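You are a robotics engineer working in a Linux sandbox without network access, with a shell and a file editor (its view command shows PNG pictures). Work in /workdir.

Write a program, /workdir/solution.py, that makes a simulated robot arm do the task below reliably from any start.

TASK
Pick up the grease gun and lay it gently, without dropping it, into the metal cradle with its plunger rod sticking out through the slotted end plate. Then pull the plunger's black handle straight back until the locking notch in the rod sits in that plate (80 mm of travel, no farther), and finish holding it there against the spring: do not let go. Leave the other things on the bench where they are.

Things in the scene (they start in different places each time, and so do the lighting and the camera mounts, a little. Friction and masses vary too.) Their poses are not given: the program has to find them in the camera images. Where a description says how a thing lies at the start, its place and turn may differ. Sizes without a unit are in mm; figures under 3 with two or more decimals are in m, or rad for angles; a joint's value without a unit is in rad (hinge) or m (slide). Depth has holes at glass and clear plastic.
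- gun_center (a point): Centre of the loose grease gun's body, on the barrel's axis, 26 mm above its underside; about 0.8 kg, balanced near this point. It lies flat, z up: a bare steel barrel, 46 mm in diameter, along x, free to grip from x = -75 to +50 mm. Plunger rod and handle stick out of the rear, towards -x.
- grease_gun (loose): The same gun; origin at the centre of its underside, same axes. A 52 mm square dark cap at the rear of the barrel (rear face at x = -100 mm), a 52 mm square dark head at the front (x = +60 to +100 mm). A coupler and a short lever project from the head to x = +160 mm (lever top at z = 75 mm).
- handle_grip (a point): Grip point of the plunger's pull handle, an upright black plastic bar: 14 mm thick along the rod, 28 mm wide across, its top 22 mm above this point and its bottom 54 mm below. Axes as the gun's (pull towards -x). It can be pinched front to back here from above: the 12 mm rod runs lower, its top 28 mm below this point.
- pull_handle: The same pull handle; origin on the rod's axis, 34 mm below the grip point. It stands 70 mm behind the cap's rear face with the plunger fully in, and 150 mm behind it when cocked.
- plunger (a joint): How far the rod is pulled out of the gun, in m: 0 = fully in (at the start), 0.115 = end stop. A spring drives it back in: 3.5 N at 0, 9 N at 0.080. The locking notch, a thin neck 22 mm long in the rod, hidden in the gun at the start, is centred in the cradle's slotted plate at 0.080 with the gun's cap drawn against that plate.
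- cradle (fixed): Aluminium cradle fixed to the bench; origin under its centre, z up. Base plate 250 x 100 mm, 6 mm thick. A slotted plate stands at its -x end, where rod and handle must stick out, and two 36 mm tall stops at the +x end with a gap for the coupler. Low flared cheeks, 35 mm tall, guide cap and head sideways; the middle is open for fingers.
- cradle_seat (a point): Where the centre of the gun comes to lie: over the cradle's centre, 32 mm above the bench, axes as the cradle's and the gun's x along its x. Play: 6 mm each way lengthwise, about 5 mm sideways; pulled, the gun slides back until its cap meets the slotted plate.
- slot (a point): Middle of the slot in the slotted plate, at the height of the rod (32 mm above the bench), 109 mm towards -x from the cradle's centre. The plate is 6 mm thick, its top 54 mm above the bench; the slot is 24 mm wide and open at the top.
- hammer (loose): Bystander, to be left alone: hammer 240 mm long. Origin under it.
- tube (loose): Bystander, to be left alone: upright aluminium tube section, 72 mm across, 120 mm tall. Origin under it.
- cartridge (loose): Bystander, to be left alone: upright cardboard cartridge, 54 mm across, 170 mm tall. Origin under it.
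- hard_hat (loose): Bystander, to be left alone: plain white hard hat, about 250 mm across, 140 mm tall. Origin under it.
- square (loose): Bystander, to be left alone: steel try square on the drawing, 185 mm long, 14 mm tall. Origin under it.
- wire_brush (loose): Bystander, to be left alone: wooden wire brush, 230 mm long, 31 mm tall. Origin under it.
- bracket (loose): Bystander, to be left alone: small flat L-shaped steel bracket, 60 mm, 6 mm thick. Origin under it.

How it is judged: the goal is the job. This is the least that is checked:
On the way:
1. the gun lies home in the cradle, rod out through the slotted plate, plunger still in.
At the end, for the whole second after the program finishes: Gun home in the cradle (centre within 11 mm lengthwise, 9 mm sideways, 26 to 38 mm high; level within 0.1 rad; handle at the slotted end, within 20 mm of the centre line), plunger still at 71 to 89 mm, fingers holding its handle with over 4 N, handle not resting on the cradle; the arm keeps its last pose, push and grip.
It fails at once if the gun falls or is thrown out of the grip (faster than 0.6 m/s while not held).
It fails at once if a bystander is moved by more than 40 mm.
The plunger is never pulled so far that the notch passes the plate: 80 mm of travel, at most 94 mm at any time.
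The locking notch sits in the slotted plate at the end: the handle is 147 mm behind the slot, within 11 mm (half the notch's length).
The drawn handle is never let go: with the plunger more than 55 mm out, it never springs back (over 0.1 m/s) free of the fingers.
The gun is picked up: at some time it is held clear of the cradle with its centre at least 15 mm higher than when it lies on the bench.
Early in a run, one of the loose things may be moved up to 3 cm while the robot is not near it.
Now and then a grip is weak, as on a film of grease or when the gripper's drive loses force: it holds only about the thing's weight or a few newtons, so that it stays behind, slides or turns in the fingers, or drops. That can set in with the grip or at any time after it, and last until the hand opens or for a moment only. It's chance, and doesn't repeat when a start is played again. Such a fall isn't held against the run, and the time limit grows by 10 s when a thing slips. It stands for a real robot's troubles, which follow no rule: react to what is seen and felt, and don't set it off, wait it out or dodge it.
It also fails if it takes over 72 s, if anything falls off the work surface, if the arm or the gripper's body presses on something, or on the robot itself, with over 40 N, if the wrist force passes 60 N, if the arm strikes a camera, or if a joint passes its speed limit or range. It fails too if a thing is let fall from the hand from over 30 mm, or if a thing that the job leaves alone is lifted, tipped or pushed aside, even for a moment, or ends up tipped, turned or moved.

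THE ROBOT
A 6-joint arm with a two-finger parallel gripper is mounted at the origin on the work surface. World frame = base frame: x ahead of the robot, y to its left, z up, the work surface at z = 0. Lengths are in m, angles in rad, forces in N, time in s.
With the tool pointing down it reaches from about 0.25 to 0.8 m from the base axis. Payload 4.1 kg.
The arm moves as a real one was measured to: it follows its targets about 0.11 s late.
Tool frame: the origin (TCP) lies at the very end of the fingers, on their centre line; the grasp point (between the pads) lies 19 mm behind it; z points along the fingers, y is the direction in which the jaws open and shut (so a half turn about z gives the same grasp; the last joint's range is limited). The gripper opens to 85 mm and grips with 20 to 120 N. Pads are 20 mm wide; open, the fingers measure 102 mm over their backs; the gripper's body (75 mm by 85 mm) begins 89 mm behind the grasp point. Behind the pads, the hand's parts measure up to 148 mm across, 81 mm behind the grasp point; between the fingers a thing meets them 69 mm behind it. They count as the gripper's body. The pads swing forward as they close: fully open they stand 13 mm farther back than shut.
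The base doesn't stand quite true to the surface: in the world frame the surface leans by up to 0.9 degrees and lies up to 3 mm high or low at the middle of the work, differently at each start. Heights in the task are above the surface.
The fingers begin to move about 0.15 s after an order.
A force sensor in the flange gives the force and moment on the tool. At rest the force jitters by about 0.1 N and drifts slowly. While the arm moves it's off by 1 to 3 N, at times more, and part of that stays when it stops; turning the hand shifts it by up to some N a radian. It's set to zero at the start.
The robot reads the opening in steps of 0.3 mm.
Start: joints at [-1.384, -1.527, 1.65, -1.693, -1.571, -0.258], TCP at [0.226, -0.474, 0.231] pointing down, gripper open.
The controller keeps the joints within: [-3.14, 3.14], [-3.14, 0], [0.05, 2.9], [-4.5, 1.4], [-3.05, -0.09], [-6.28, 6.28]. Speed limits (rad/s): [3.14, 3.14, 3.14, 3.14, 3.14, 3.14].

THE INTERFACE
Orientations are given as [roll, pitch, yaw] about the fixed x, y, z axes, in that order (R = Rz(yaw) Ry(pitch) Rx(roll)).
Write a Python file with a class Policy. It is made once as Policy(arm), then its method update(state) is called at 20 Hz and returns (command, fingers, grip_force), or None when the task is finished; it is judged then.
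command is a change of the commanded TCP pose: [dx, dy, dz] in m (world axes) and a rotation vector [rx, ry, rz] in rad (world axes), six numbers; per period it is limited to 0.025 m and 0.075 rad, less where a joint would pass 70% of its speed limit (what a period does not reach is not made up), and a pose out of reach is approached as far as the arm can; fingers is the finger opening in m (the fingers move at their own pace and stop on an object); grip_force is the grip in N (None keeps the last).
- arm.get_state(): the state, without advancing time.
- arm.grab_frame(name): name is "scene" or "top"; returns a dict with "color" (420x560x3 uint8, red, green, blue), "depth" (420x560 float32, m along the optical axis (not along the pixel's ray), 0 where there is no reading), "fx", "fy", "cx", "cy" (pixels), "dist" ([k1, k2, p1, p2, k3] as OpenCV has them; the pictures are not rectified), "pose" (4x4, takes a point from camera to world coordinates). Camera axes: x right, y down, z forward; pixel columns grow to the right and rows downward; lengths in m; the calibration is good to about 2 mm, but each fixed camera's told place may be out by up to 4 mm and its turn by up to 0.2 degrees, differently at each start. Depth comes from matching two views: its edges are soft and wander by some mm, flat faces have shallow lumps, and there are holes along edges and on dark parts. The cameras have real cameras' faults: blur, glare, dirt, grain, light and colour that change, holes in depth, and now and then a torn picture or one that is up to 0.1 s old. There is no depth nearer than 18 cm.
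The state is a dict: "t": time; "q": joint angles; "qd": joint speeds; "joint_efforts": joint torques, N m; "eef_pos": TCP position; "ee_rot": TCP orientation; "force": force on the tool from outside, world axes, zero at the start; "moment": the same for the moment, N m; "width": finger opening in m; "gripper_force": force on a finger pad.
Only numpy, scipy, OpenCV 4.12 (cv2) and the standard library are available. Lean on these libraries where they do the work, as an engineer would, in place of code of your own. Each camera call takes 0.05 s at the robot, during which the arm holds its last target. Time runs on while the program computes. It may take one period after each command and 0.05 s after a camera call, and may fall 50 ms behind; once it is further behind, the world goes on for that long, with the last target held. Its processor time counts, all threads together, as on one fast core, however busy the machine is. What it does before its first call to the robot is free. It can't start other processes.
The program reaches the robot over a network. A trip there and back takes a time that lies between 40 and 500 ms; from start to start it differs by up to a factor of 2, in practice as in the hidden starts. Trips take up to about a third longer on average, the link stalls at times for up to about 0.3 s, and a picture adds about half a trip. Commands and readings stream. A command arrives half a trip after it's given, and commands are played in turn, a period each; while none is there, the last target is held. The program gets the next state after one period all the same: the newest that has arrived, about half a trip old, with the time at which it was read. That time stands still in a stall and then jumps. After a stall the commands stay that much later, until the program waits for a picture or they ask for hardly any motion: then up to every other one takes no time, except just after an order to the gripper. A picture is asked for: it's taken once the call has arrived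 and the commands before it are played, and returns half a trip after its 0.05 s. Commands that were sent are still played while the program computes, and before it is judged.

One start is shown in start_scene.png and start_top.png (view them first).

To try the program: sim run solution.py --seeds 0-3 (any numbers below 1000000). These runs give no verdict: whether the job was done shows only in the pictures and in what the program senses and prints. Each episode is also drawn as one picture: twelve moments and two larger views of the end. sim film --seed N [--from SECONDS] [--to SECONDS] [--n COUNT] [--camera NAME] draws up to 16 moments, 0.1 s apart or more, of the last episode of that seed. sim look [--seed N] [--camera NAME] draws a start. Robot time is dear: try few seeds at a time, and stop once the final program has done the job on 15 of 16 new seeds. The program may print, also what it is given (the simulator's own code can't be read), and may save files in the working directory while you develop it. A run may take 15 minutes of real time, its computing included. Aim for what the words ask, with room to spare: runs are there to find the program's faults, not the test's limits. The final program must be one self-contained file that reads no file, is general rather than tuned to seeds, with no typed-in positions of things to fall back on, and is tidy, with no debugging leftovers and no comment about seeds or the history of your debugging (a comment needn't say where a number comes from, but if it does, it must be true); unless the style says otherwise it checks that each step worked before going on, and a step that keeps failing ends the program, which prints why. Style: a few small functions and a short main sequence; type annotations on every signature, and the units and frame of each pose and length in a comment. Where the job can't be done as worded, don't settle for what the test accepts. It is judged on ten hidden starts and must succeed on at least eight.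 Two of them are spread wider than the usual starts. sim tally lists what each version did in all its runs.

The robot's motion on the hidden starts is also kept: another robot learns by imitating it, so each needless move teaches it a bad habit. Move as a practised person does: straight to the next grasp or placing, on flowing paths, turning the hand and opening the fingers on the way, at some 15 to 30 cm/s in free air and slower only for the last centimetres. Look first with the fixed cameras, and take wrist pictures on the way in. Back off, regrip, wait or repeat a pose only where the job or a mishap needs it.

View /workdir/start_scene.png

View /workdir/start_top.png

```bash
cd /workdir; ls -la; sim --help; sim run --help; sim look --help; sim film --help; python -V; nproc
```

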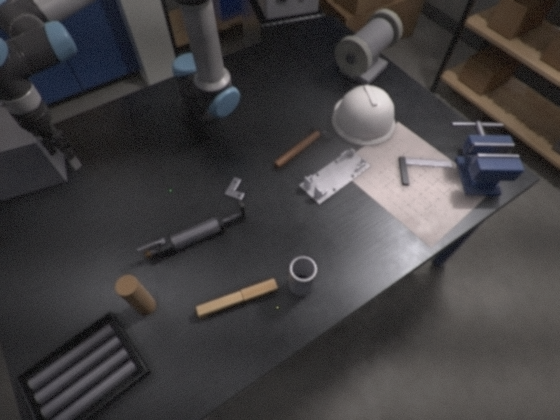

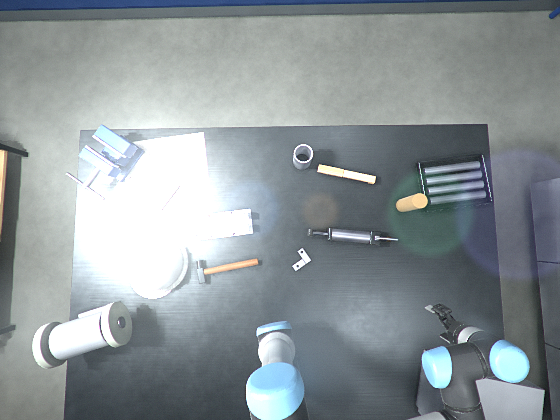

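```text
total 676
drwxr-xr-x  3 agent agent   4096 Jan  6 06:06 .
drwxr-xr-x 23 root  root    4096 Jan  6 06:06 ..
drwxr-xr-x  2 agent agent   4096 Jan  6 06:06 pics
-rw-r--r--  1 agent agent 340211 Jan  1  1970 start_scene.png
-rw-r--r--  1 agent agent 332660 Jan  1  1970 start_top.png
usage: sim [-h] {run,look,film,tally} ...

positional arguments:
  {run,look,film,tally}

options:
  -h, --help            show this help message and exit
usage: sim run [-h] [--seeds SEEDS] [--film] program

positional arguments:
  program

options:
  -h, --help     show this help message and exit
  --seeds SEEDS
  --film
usage: sim look [-h] [--seed SEED] [--camera CAMERA]

options:
  -h, --help       show this help message and exit
  --seed SEED
  --camera CAMERA
usage: sim film [-h] [--seed SEED] [--from START] [--to STOP] [--n N]
                [--camera CAMERA]

options:
  -h, --help       show this help message and exit
  --seed SEED
  --from START
  --to STOP
  --n N
  --camera CAMERA
Python 3.13.15
4
```

```bash
cd /workdir; mkdir -p data; cat > cap.py <<'E'
import pickle, time, os, numpy as np
class Policy:
    def __init__(self, arm):
        self.arm=arm
        s=arm.get_state(); print(s)
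        fr={}
        for k in range(3):
            for n in ("scene","top"):
                fr.setdefault(n,[]).append(arm.grab_frame(n)); print(arm.get_state()['t'])
        i=len(os.listdir('/workdir/data'))
        pickle.dump(fr,open(f'/workdir/data/f{i}_{os.getpid()}.pkl','wb'))
        for n in fr: print({k:v for k,v in fr[n][0].items() if k not in('color','depth')})
    def update(self,state): return None
E
time sim run cap.py --seeds 0; ls data pics; sim look --seed 1; sim tally
```

```text
seed 0: ran (2.13 s)
  peaks (forces smoothed over 0.04 s; joint_speed as a share of its limit): {'wrist_N': 0.02, 'joint_speed': 0.0}
  printed:
    {'t': 0.0, 'q': array([-1.384104, -1.527096,  1.649604, -1.6932  , -1.5708  , -0.258108]), 'qd': array([ 5.23426313e-04, -1.36232109e-04, -7.99589855e-04, -8.95519983e-04,
           -6.62529163e-04, -2.27085825e-05]), 'joint_efforts': array([-1.30903260e-01, -2.44135619e+01, -2.29943762e+01, -2.56901966e+00,
           -1.05259521e-03,  1.36066857e-02]), 'eef_pos': array([ 0.22588531, -0.47390489,  0.23115472]), 'ee_rot': array([-3.14156958e+00,  1.01808525e-04, -1.12599600e+00]), 'force': array([0., 0., 0.]), 'moment': array([-7.61587444e-05, -1.07157786e-03,  6.48208594e-04]), 'gripper_force': 0.0, 'width': 0.08532400000000001}
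    0.1167
    0.25
    0.3917
    0.525
    0.6667
    0.8
    {'fx': 376.075, 'fy': 375.90000000000003, 'cx': 280.375, 'cy': 209.85, 'dist': array([-0.028 ,  0.0185,  0.    ,  0.    ,  0.    ]), 'pose': array([[ 0.592065  ,  0.69913357, -0.40083822,  1.06258119],
           [ 0.80585015, -0.50864909,  0.30311983, -0.34260062],
           [ 0.00803525, -0.50248218, -0.86455022,  1.05609459],
           [ 0.        ,  0.        ,  0.        ,  1.        ]])}
    {'fx': 320.88875, 'fy': 320.94125, 'cx': 280.62, 'cy': 202.71, 'dist': array([-3.283e-02,  3.659e-02, -2.300e-04,  3.000e-05, -1.260e-02]), 'pose': array([[-0.00592399, -0.99509141,  0.09878257,  0.49400434],
           [-0.99996234,  0.00652146,  0.00572649, -0.01566585],
           [-0.00634259, -0.09874493, -0.99509256,  1.27242618],
           [ 0.        ,  0.        ,  0.        ,  1.        ]])}
1 run
data:
f0_866.pkl

pics:
picture: /workdir/pics/look_1.png
version 1, cap.py: 1 runs, on seeds 0; peak wrist force 0 N, highest fall 0 mm, largest shift of a thing to be left alone 0 mm
The program as it stands hasn't run.

real	0m9.945s
user	0m0.044s
sys	0m0.012s
```

```bash
cd /workdir; mv data/f0_* data/s0.pkl; sed -i 's/; print(s)//; s/; print(arm.get_state()\[.t.\])//; /for n in fr: print/d' cap.py; for s in 1 2 3 4 5 6 7 8 9; do sim run cap.py --seeds $s | head -1; mv data/f* data/s$s.pkl; done; ls data pics
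cat > v.py <<'E'
import pickle,cv2,numpy as np
for n in("top","scene"):
    ims=[pickle.load(open(f'data/s{i}.pkl','rb'))[n][0]['color'][...,::-1] for i in range(9)]
    cv2.imwrite(f'pics/all_{n}.png',np.vstack([np.hstack(ims[i*3:i*3+3]) for i in range(3)]))
E
python v.py
```

View /workdir/pics/all_top.png

View /workdir/pics/all_scene.png

```text
seed 1: ran (2.13 s)
seed 2: ran (2.23 s)
seed 3: ran (2.27 s)
seed 4: ran (2.12 s)
seed 5: ran (2.54 s)
seed 6: ran (2.31 s)
seed 7: ran (2.33 s)
seed 8: ran (2.33 s)
seed 9: ran (2.51 s)
data:
s0.pkl
s1.pkl
s2.pkl
s3.pkl
s4.pkl
s5.pkl
s6.pkl
s7.pkl
s8.pkl
s9.pkl

pics:
look_1.png
```

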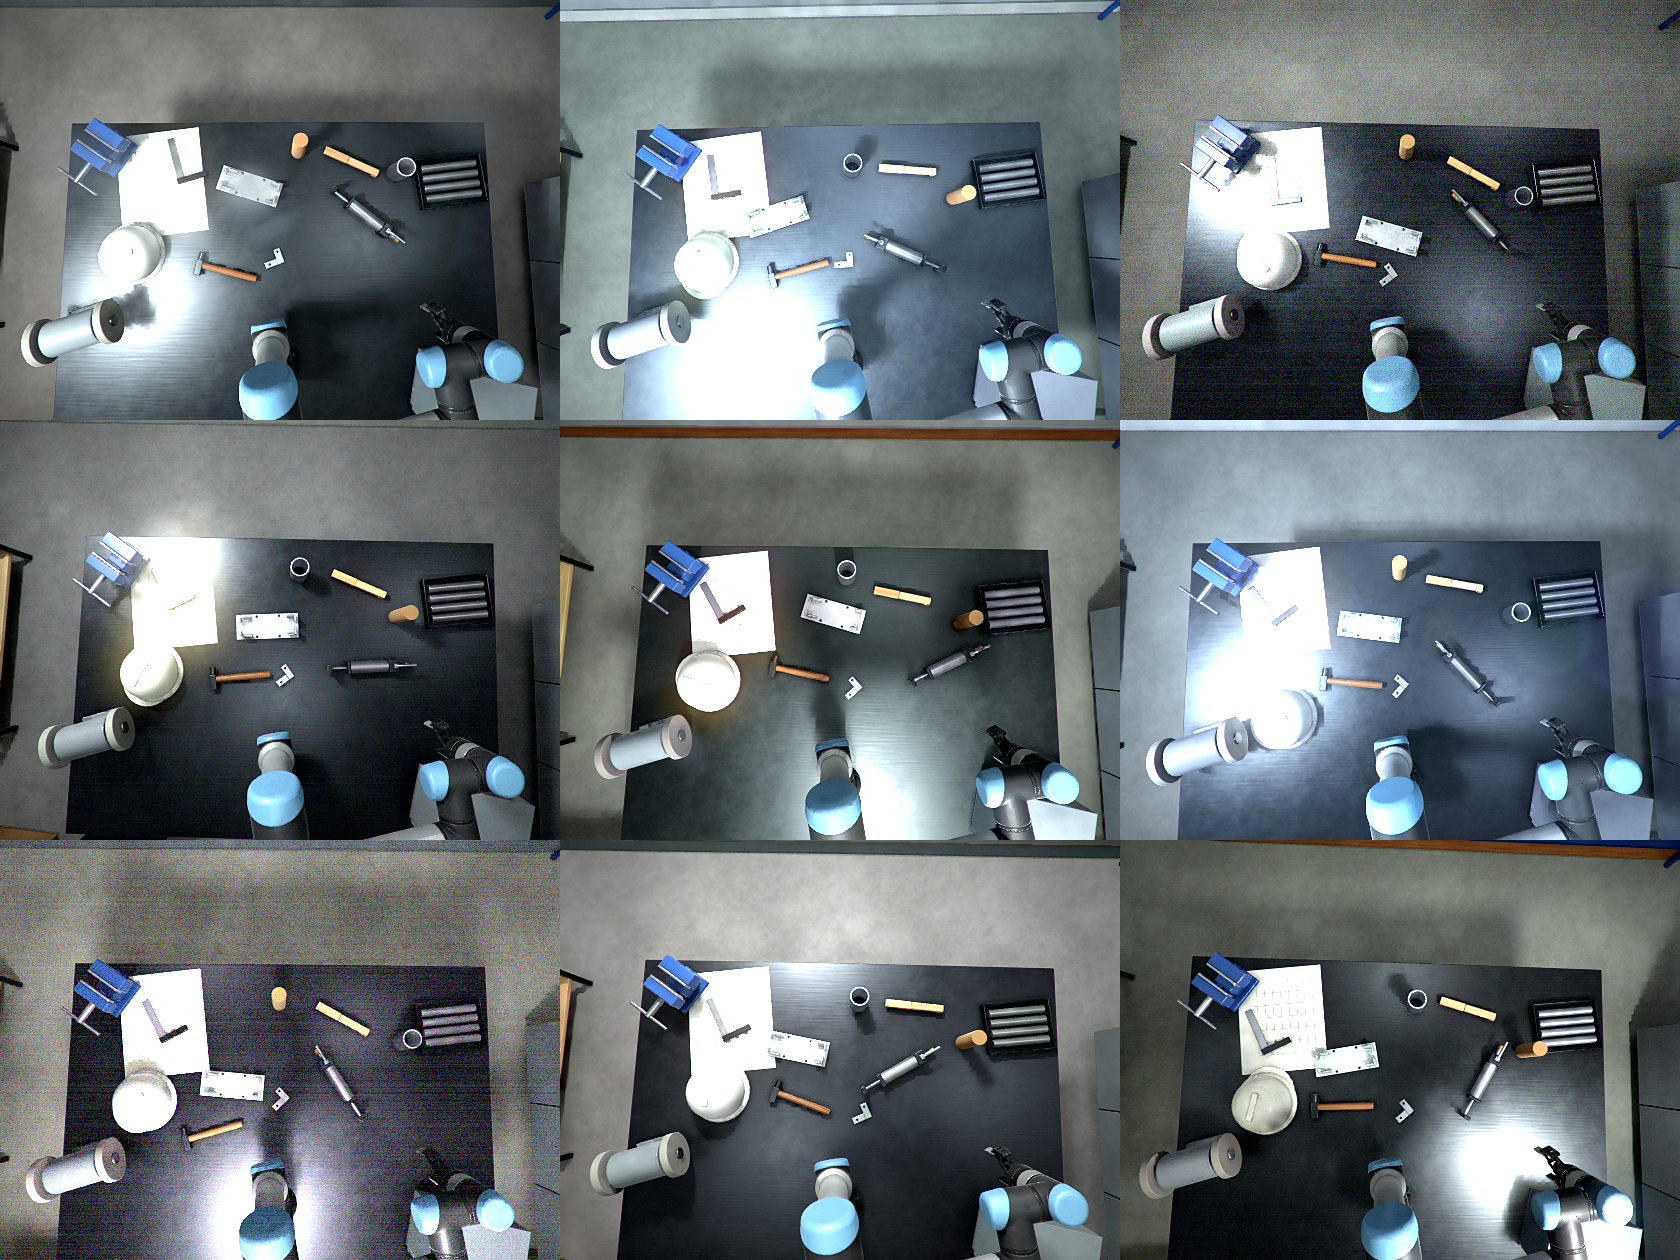

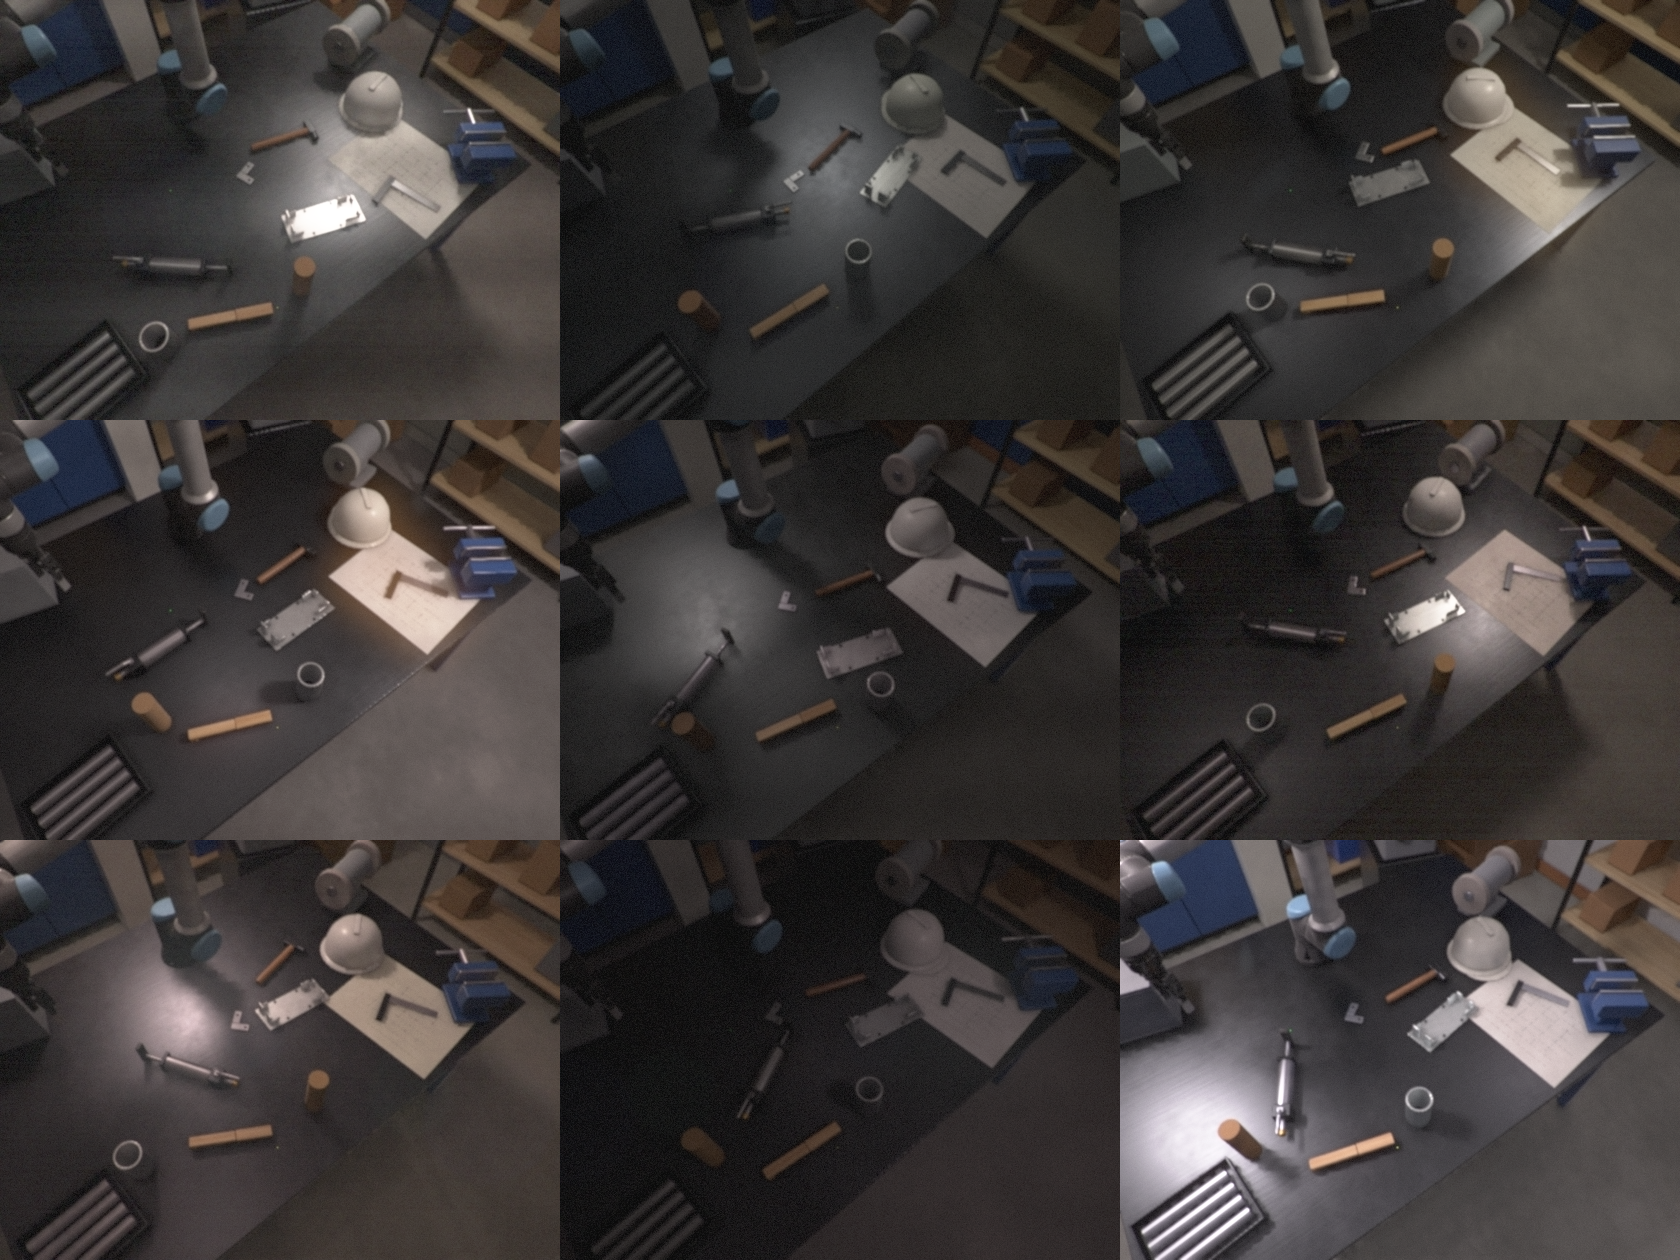

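```bash
cd /workdir; cat > u.py <<'E'
import pickle,cv2,numpy as np
def load(i): return pickle.load(open(f'data/s{i}.pkl','rb'))
def KD(f): return np.array([[f['fx'],0,f['cx']],[0,f['fy'],f['cy']],[0,0,1]]),np.array(f['dist'])
def cloud(f,d=None):
    K,D=KD(f); u,v=np.meshgrid(np.arange(560.),np.arange(420.))
    r=cv2.undistortPoints(np.stack([u,v],-1).reshape(-1,1,2),K,D).reshape(420,560,2)
    d=f['depth'] if d is None else d
    P=np.dstack([r*d[...,None],d]); T=f['pose']
    return P@T[:3,:3].T+T[:3,3], d>0
def proj(f,P):
    K,D=KD(f);T=np.linalg.inv(f['pose']);Q=P.reshape(-1,3)@T[:3,:3].T+T[:3,3]
    return cv2.projectPoints(Q,np.zeros(3),np.zeros(3),K,D)[0].reshape(P.shape[:-1]+(2,))
E
cat > v.py <<'E'
from u import *
import sys
rows=[]
for i in map(int,sys.argv[1:]):
    F=load(i); row=[]
    for n,(x0,y0) in(("top",(170,130)),("scene",(100,120))):
        f=F[n][0];P,ok=cloud(f)
        h=cv2.applyColorMap(np.clip((P[...,2]+.015)/.095*255,0,255).astype(np.uint8),cv2.COLORMAP_TURBO);h[~ok]=0
        row.append(cv2.resize(h[y0:y0+180,x0:x0+290],None,fx=3,fy=3,interpolation=0))
    rows.append(np.hstack(row))
cv2.imwrite('pics/h.png',np.vstack(rows))
E
python v.py 0 1 7
```

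View /workdir/pics/h.png

View /workdir/pics/look_1.png

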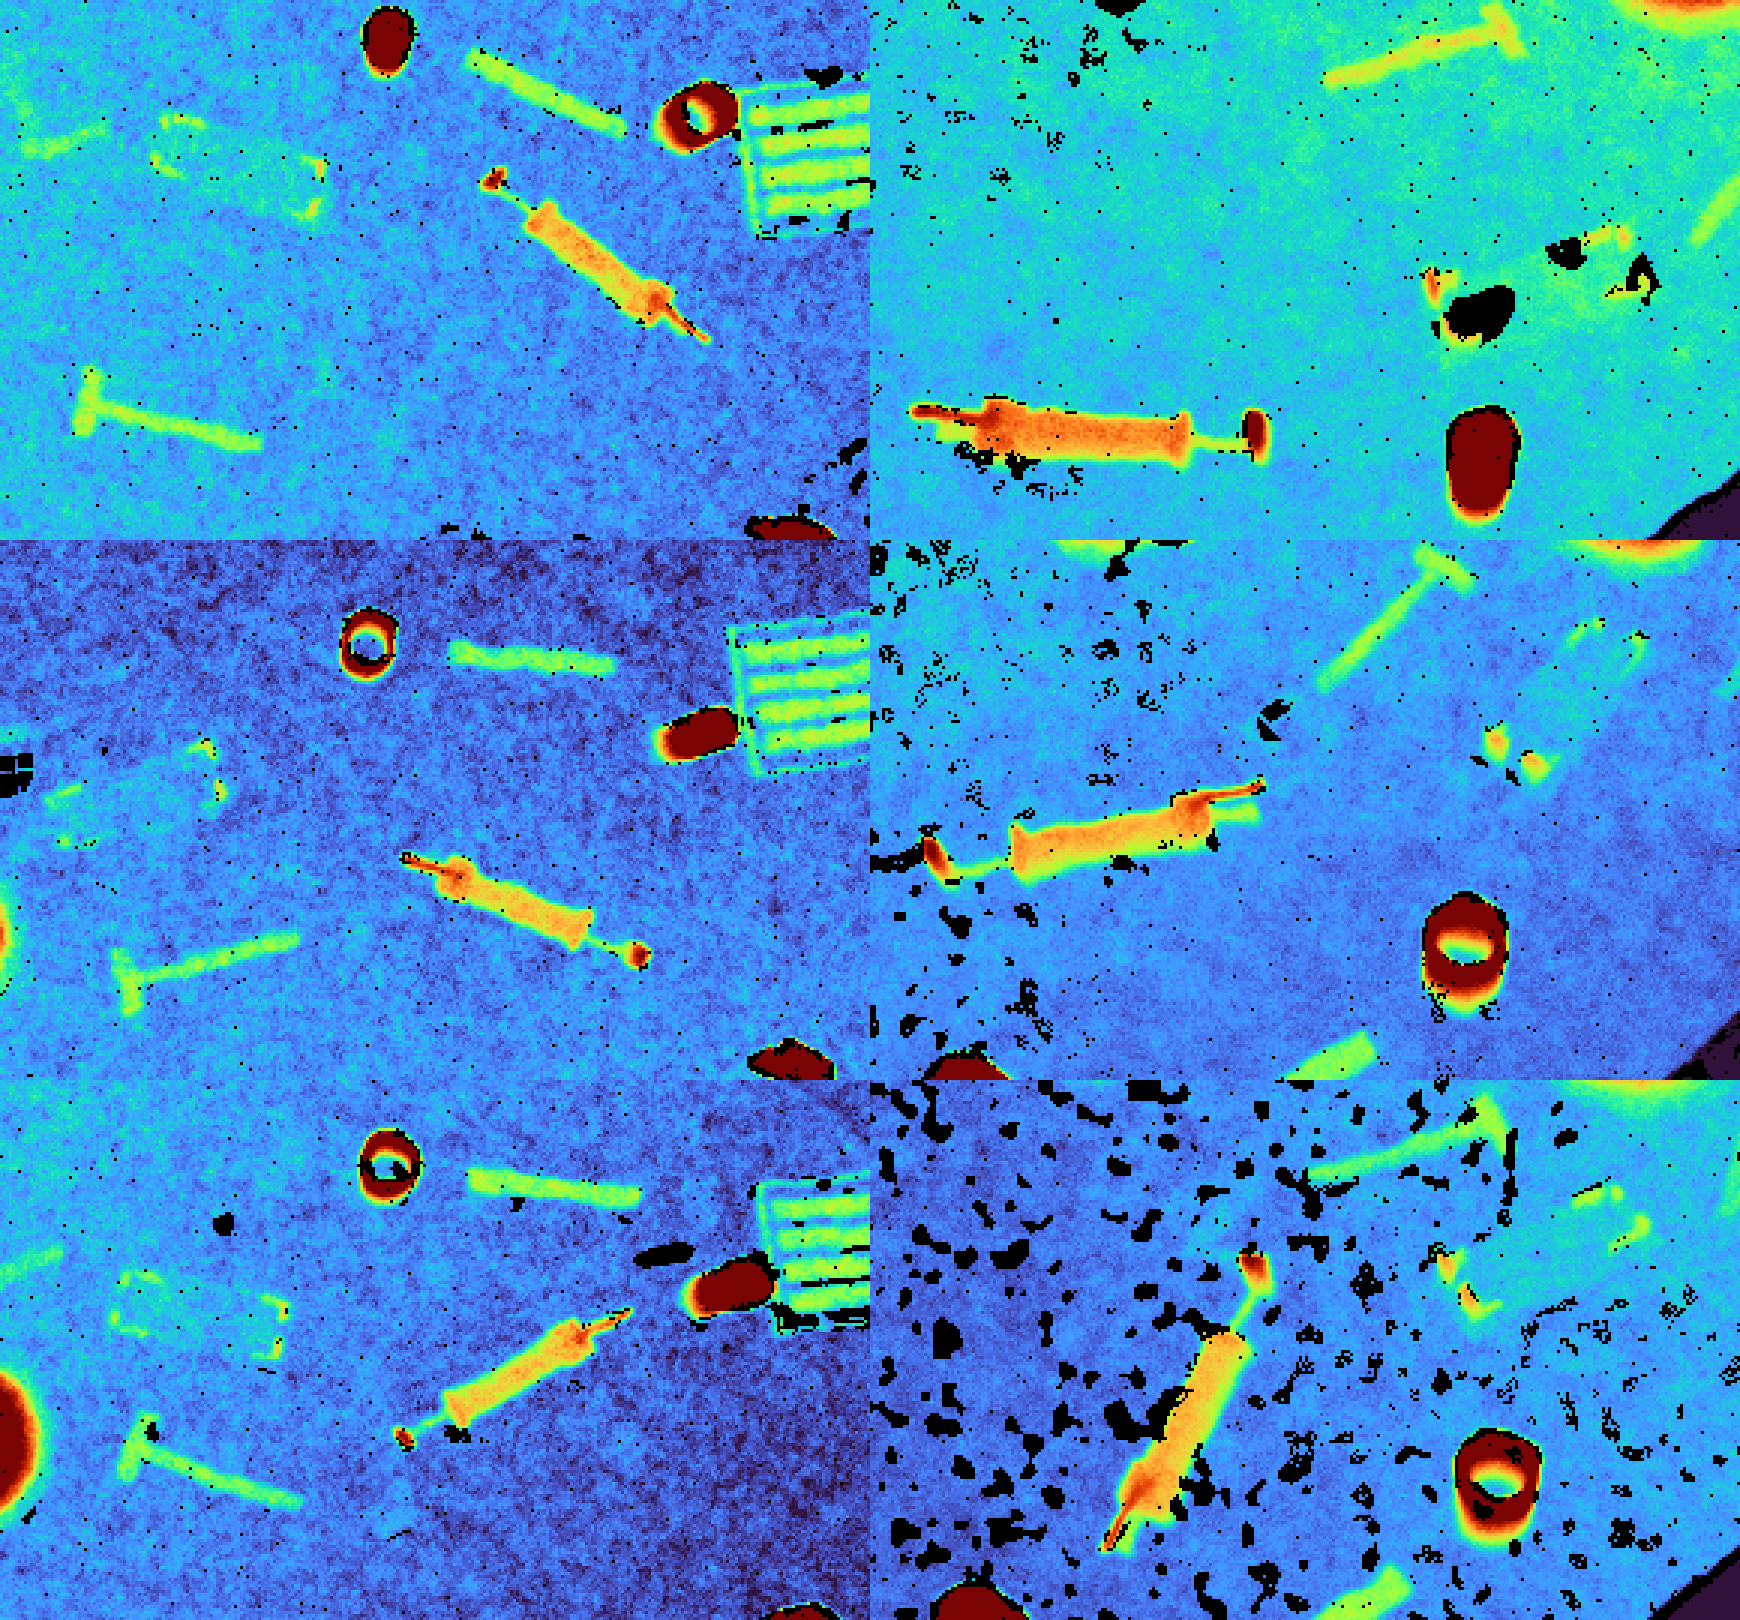

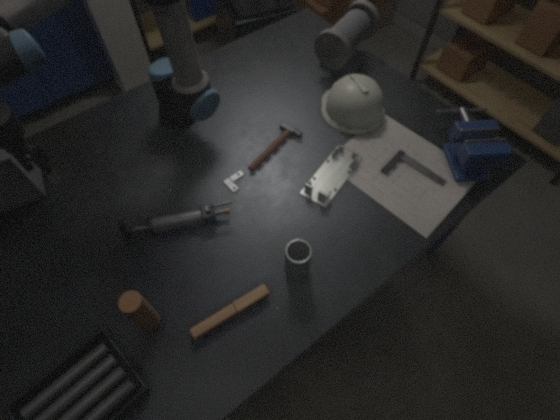

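```bash
cd /workdir; cat >> u.py <<'E'
def plane(f,quad=False):
    P,ok=cloud(f); m=ok&(P[...,0]>.25)&(P[...,0]<.8)&(abs(P[...,1])<.55)&(abs(P[...,2])<.04)
    Q=P[m]; x=Q[:,0]-.5;y=Q[:,1]; A=np.c_[np.ones(len(Q)),x,y]
    if quad:A=np.c_[A,x*x,x*y,y*y]
    k=np.ones(len(Q),bool)
    for t in(.012,.008,.005,.005,.005):
        c=np.linalg.lstsq(A[k],Q[k,2],rcond=None)[0]; r=Q[:,2]-A@c;k=abs(r)<t
    return c,r[k].std()
E
cat > v.py <<'E'
from u import *
np.set_printoptions(precision=1,suppress=True,linewidth=200)
for i in range(10):
    F=load(i)
    for n in F:
        print(i,n[:3],*[plane(f)[0]*1e3 for f in F[n]],plane(F[n][0],True)[0]*1e3, round(plane(F[n][0])[1]*1e3,1),F[n][0]['pose'][:3,3]*1e3, 'dnoise',np.round(np.median(abs(F[n][0]['depth']-F[n][1]['depth']))*1e3,2))
rows=[]
ctr={0:(250,187),1:(218,217),2:(268,236),3:(267,206),4:(274,193),5:(249,207),6:(232,245),7:(238,208),8:(226,219)}
ims=[]
for i in range(9):
    F=load(i);P,ok=cloud(F['top'][0]);c=P[ctr[i][1],ctr[i][0]]
    X,Y=np.meshgrid(c[0]+np.arange(100,-100,-.75)/1e3,c[1]+np.arange(160,-160,-.75)/1e3,indexing='ij')
    G=np.dstack([X,Y,X*0+.006]);row=[]
    for n in('top','scene'):
        uv=proj(F[n][0],G).astype(np.float32);im=np.mean([f['color'] for f in F[n]],0).astype(np.float32)
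        r=cv2.remap(im,uv[...,0],uv[...,1],cv2.INTER_CUBIC);row.append(np.clip(r/r.max()*255,0,255)[...,::-1])
    ims.append(np.hstack(row))
ims.append(ims[0]*0)
cv2.imwrite('pics/h.png',np.vstack([np.hstack(ims[i*2:i*2+2]) for i in range(5)]))
E
python v.py
```

View /workdir/pics/h.png

```text
0 sce [13.3 -3.3 11.4] [13.3 -3.3 11.4] [13.4 -3.4 11.7] [13.  -3.6 11.5  6.2  1.3  1.1] 2.4 [1062.6 -342.6 1056.1] dnoise 3.96
0 top [ 5.7  1.9 10.5] [ 5.8  2.3 10.4] [5.7 1.6 9.9] [ 5.6  1.8 10.4  1.   1.4  0.6] 2.6 [ 494.   -15.7 1272.4] dnoise 5.0
1 sce [  2.9 -11.4   2.8] [  3.  -11.8   3. ] [  2.9 -12.    2.4] [  3.  -11.    3.2  -9.6  -1.4   2. ] 2.3 [1076.9 -354.9 1014.3] dnoise 4.32
1 top [  1.  -13.6   4.3] [  0.9 -12.8   4. ] [  1.  -12.7   4. ] [  1.  -13.3   4.7 -11.1  -3.2   3.6] 2.6 [ 494.7    5.8 1293.8] dnoise 5.15
2 sce [-4.8  2.  14.8] [-4.8  2.7 15. ] [-4.8  1.9 15. ] [-5.   2.3 15.  -2.2  2.   3.1] 2.4 [1079.5 -340.1 1041.3] dnoise 4.06
2 top [ 2.5  5.2 11.1] [ 2.5  4.8 11. ] [ 2.6  4.6 11. ] [  2.5   5.6  11.3 -14.8  -1.2   3.9] 2.6 [ 484.9    9.2 1294.8] dnoise 5.27
3 sce [-6.7 17.2  3.8] [-6.7 17.   4.2] [-6.7 16.4  4.2] [-6.4 18.1  3.6 -8.9  1.1 -1.1] 2.4 [1065.2 -349.6 1048.3] dnoise 4.12
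3 top [-5.3 14.6  2.5] [-5.2 14.7  3.6] [-5.1 14.1  3. ] [-5.7 14.1  2.6  6.4  0.7  2.4] 2.6 [ 482.3    0.2 1292.8] dnoise 5.51
4 sce [  6.3 -10.9  -1.1] [  6.1 -10.7  -1.6] [  6.1 -10.9  -1.1] [  6.2 -10.2  -1.3  -3.8   3.7   1.3] 2.4 [1087.8 -316.7 1042.8] dnoise 4.26
4 top [-2.5 -9.  -2.2] [-2.4 -9.1 -2.3] [-2.5 -9.  -2.8] [-2.6 -9.1 -2.1 -6.5 -0.8  2.1] 2.6 [ 490.7   -4.6 1300.8] dnoise 5.37
5 sce [-1.6 -1.5 12.8] [-1.7 -2.6 13. ] [-1.7 -2.6 12.8] [-1.9 -2.  13.   5.2  0.   1.5] 2.4 [1068.  -360.6 1037.5] dnoise 4.29
5 top [-2.2 -1.6 13.7] [-2.2 -0.8 13.5] [-2.2 -1.1 13.5] [-2.  -1.1 13.6 -7.9  2.2 -0.2] 2.6 [ 487.9    0.7 1283.1] dnoise 5.02
6 sce [ 5.5 -9.2  3.9] [  5.6 -10.1   3.5] [ 5.6 -9.6  3.7] [ 5.5 -8.3  4.  -9.1  1.8  2.1] 2.4 [1074.7 -344.  1045.8] dnoise 3.95
6 top [  2.6 -10.1   0.1] [  2.7 -11.1   0.6] [  2.7 -12.1   1. ] [ 2.6 -9.8  0.1 -6.2  2.7  1.1] 2.6 [ 529.4  -12.6 1288.1] dnoise 5.13
7 sce [ 3.1  4.5 13.9] [ 3.1  4.4 13.9] [ 3.2  4.3 14.4] [ 3.   4.5 14.3 -3.1 -1.   2. ] 2.4 [1049.9 -365.  1018.7] dnoise 4.57
7 top [ 0.6  9.3 12.5] [ 0.7  9.1 12.1] [ 0.6  9.3 12.6] [  0.8   9.6  12.6 -10.1   0.4   0.5] 2.6 [ 467.   -19.1 1276.3] dnoise 5.18
8 sce [-3.7 -4.  -3.2] [-3.5 -4.3 -2.6] [-3.6 -4.1 -2.8] [-3.5 -3.8 -3.  -4.9 -0.7  0.5] 2.4 [1099.8 -334.5 1016. ] dnoise 3.78
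8 top [ 2.8 -6.2  0.4] [ 3.  -6.2  1. ] [ 2.9 -6.5  0.7] [ 2.8 -6.3  0.8 -5.1 -3.1  2.3] 2.6 [ 516.3   16.5 1286.9] dnoise 5.27
9 sce [ 2.2 -9.  -1.1] [ 2.1 -8.8 -1.1] [ 1.9 -8.1 -1.6] [ 2.1 -9.  -0.9 -1.9 -0.6  1.4] 2.4 [1081.4 -322.3 1026.3] dnoise 4.02
9 top [-1.7 -7.  -5.2] [-1.6 -7.6 -5. ] [-1.7 -7.6 -5.4] [-1.7 -7.  -5.2 -2.4  3.5  1.5] 2.6 [ 499.8   10.6 1296.6] dnoise 5.21
[ WARN:0@5.818] global loadsave.cpp:1063 imwrite_ Unsupported depth image for selected encoder is fallbacked to CV_8U.
```

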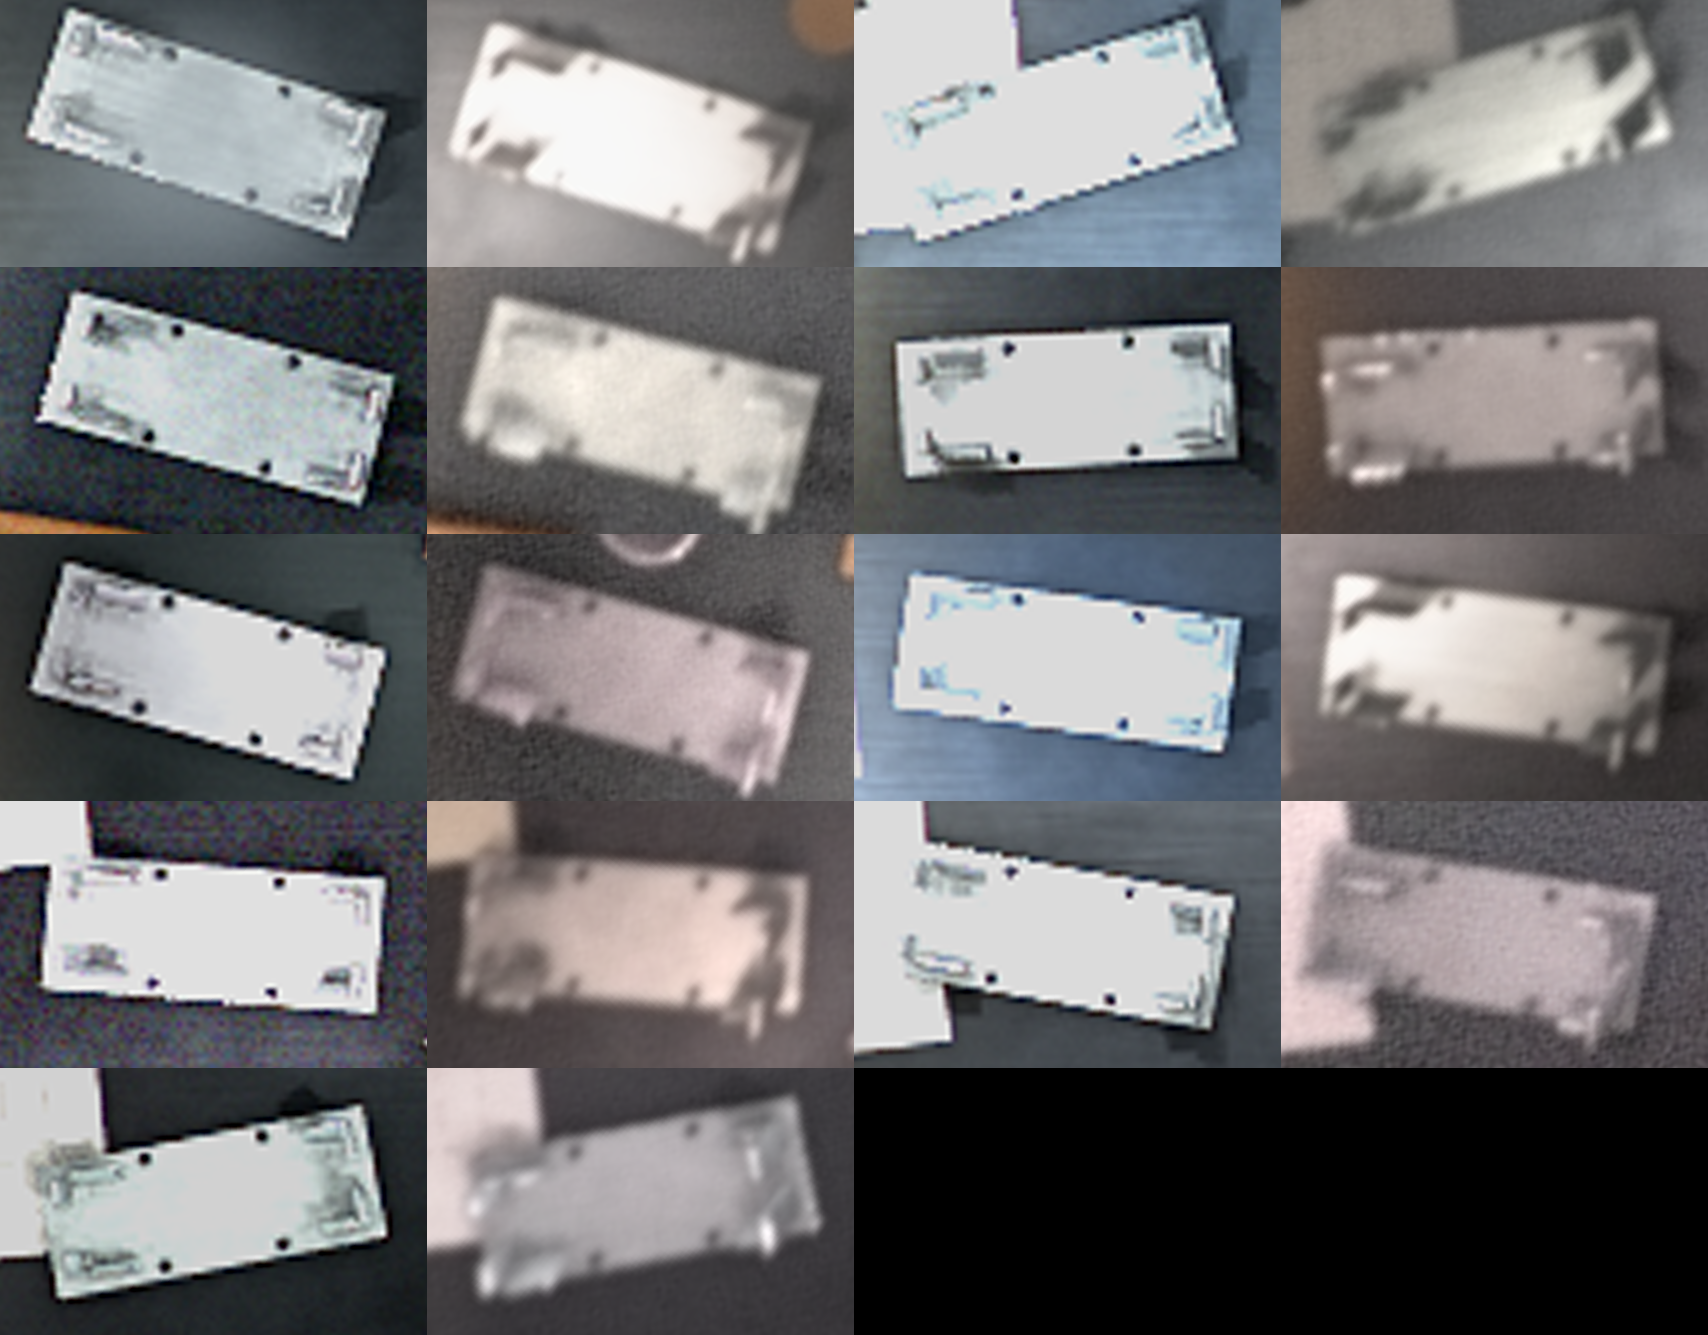

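```bash
cd /workdir; cat > p1.py <<'E'
from u import *
import time
from scipy.optimize import minimize
from scipy.ndimage import map_coordinates as mc
np.set_printoptions(precision=1,suppress=True,linewidth=200)
ctr={0:(250,187),1:(218,217),2:(268,236),3:(267,206),4:(274,193),5:(249,207),6:(232,245),7:(238,208),8:(226,219)}
ang={0:72,1:107,2:75,3:92,4:74,5:84,6:87,7:81,8:100}
acc={'top':[],'scene':[]};col={'top':[],'scene':[]}
for i in range(9):
    F=load(i);P,ok=cloud(F['top'][0]);c=P[ctr[i][1],ctr[i][0]]
    pl={n:plane(F[n][0])[0] for n in F};B=(pl['top']+pl['scene'])/2;B[0]*=.25
    bz=lambda x,y,B=B:B[0]+B[1]*(x-.5)+B[2]*y
    def W(p,x,y,h):
        X=p[0]+np.cos(p[2])*x-np.sin(p[2])*y;Y=p[1]+np.sin(p[2])*x+np.cos(p[2])*y
        return np.stack([X,Y,bz(X,Y)+h],-1)
    res=[]
    for n in('top','scene'):
        f=F[n][0];g=np.mean([k['color'] for k in F[n]],(0,3)).astype(np.float32)
        dog=cv2.GaussianBlur(g,(0,0),1.)-cv2.GaussianBlur(g,(0,0),2.)
        sx=np.array([1,1,-1,-1]);sy=np.array([1,-1,1,-1])
        def cost(p):
            uv=proj(f,W([p[0]/1e3,p[1]/1e3,p[2]/100],sx*p[3]/1e3,sy*p[4]/1e3,.007));return mc(dog,uv.T[::-1],order=3).sum()
        if n=='top':
            p0=min(([c[0]*1e3+a,c[1]*1e3+b,np.radians(ang[i])*100,45,40] for a in range(-9,10,3) for b in range(-9,10,3)),key=cost)
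        else: p0=min((p+[a,b,0,0,0] for a in range(-9,10,3) for b in range(-9,10,3)),key=cost)
        p0=np.array(p0,float)
        p=minimize(cost,p0,method='Nelder-Mead',options=dict(initial_simplex=np.vstack([p0,p0+np.eye(5)*2]),xatol=.05,fatol=.05)).x;res.append(p)
        q=[p[0]/1e3,p[1]/1e3,p[2]/100]
        x,y=np.meshgrid(np.arange(-150,150,.5)/1e3,np.arange(-75,75,.5)/1e3)
        uv=proj(f,W(q,x,y,.006)).astype(np.float32);r=cv2.remap(g,uv[...,0],uv[...,1],cv2.INTER_CUBIC);col[n].append(r/r[140:160,280:320].mean()*200)
        for f in F[n]:
            P,ok=cloud(f);C=f['pose'][:3,3]
            h=P[...,2]-bz(P[...,0],P[...,1],pl[n]);hc=C[2]-bz(C[0],C[1],pl[n]);hc2=C[2]-bz(C[0],C[1])
            P=C+(P-C)*hc2/hc;h=h*hc2/hc
            P=P[ok];h=h[ok];d=P[:,:2]-q[:2];acc[n].append(np.c_[d@[np.cos(q[2]),np.sin(q[2])],d@[-np.sin(q[2]),np.cos(q[2])],h])
    print(i,res[0],res[1]-res[0])
rows=[]
for n in acc:
    A=np.vstack(acc[n])*1e3;b=(np.arange(-75,76,3),np.arange(-150,151,3))
    H=np.histogram2d(A[:,1],A[:,0],b,weights=A[:,2])[0]/np.maximum(1,np.histogram2d(A[:,1],A[:,0],b)[0])
    rows.append(np.hstack([cv2.resize(cv2.applyColorMap(np.clip(H/50*255,0,255).astype(np.uint8),cv2.COLORMAP_TURBO),(600,300),interpolation=0),cv2.cvtColor(np.clip(np.mean(col[n],0),0,255).astype(np.uint8),cv2.COLOR_GRAY2BGR)]))
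cv2.imwrite('pics/h.png',cv2.resize(np.vstack(rows),None,fx=1.5,fy=1.5))
E
python p1.py
```

View /workdir/pics/h.png

```text
0 [687.9 113.9 125.7  45.1  39.9] [-9.2  0.4  0.3  0.1  0.5]
1 [571.8 262.8 185.6  45.4  40.4] [ 4.  -7.2  0.6 -0.9 -0. ]
2 [488.2  34.5 130.7  45.2  40. ] [-5.2  2.6  0.1 -0.1 -0.5]
3 [584.8  71.1 162.7  45.   39.8] [ 0.9  0.8  0.6 -0.   0.4]
4 [661.   40.3 129.9  45.1  39.9] [-3.6  4.1  0.4  0.2  0.3]
5 [596.  117.6 143.6  45.2  39.9] [-1.2 -1.9 -0.  -0.3  0.6]
6 [452.8 179.  149.7  44.5  40. ] [0.7 3.1 0.1 0.7 0. ]
7 [588.1 189.9 139.2  45.   39.6] [-0.5  2.8  0.2 -0.   0.6]
8 [545.2 200.4 176.2  44.9  40. ] [ 5.2 -2.5  0.5 -0.1 -0.3]
```

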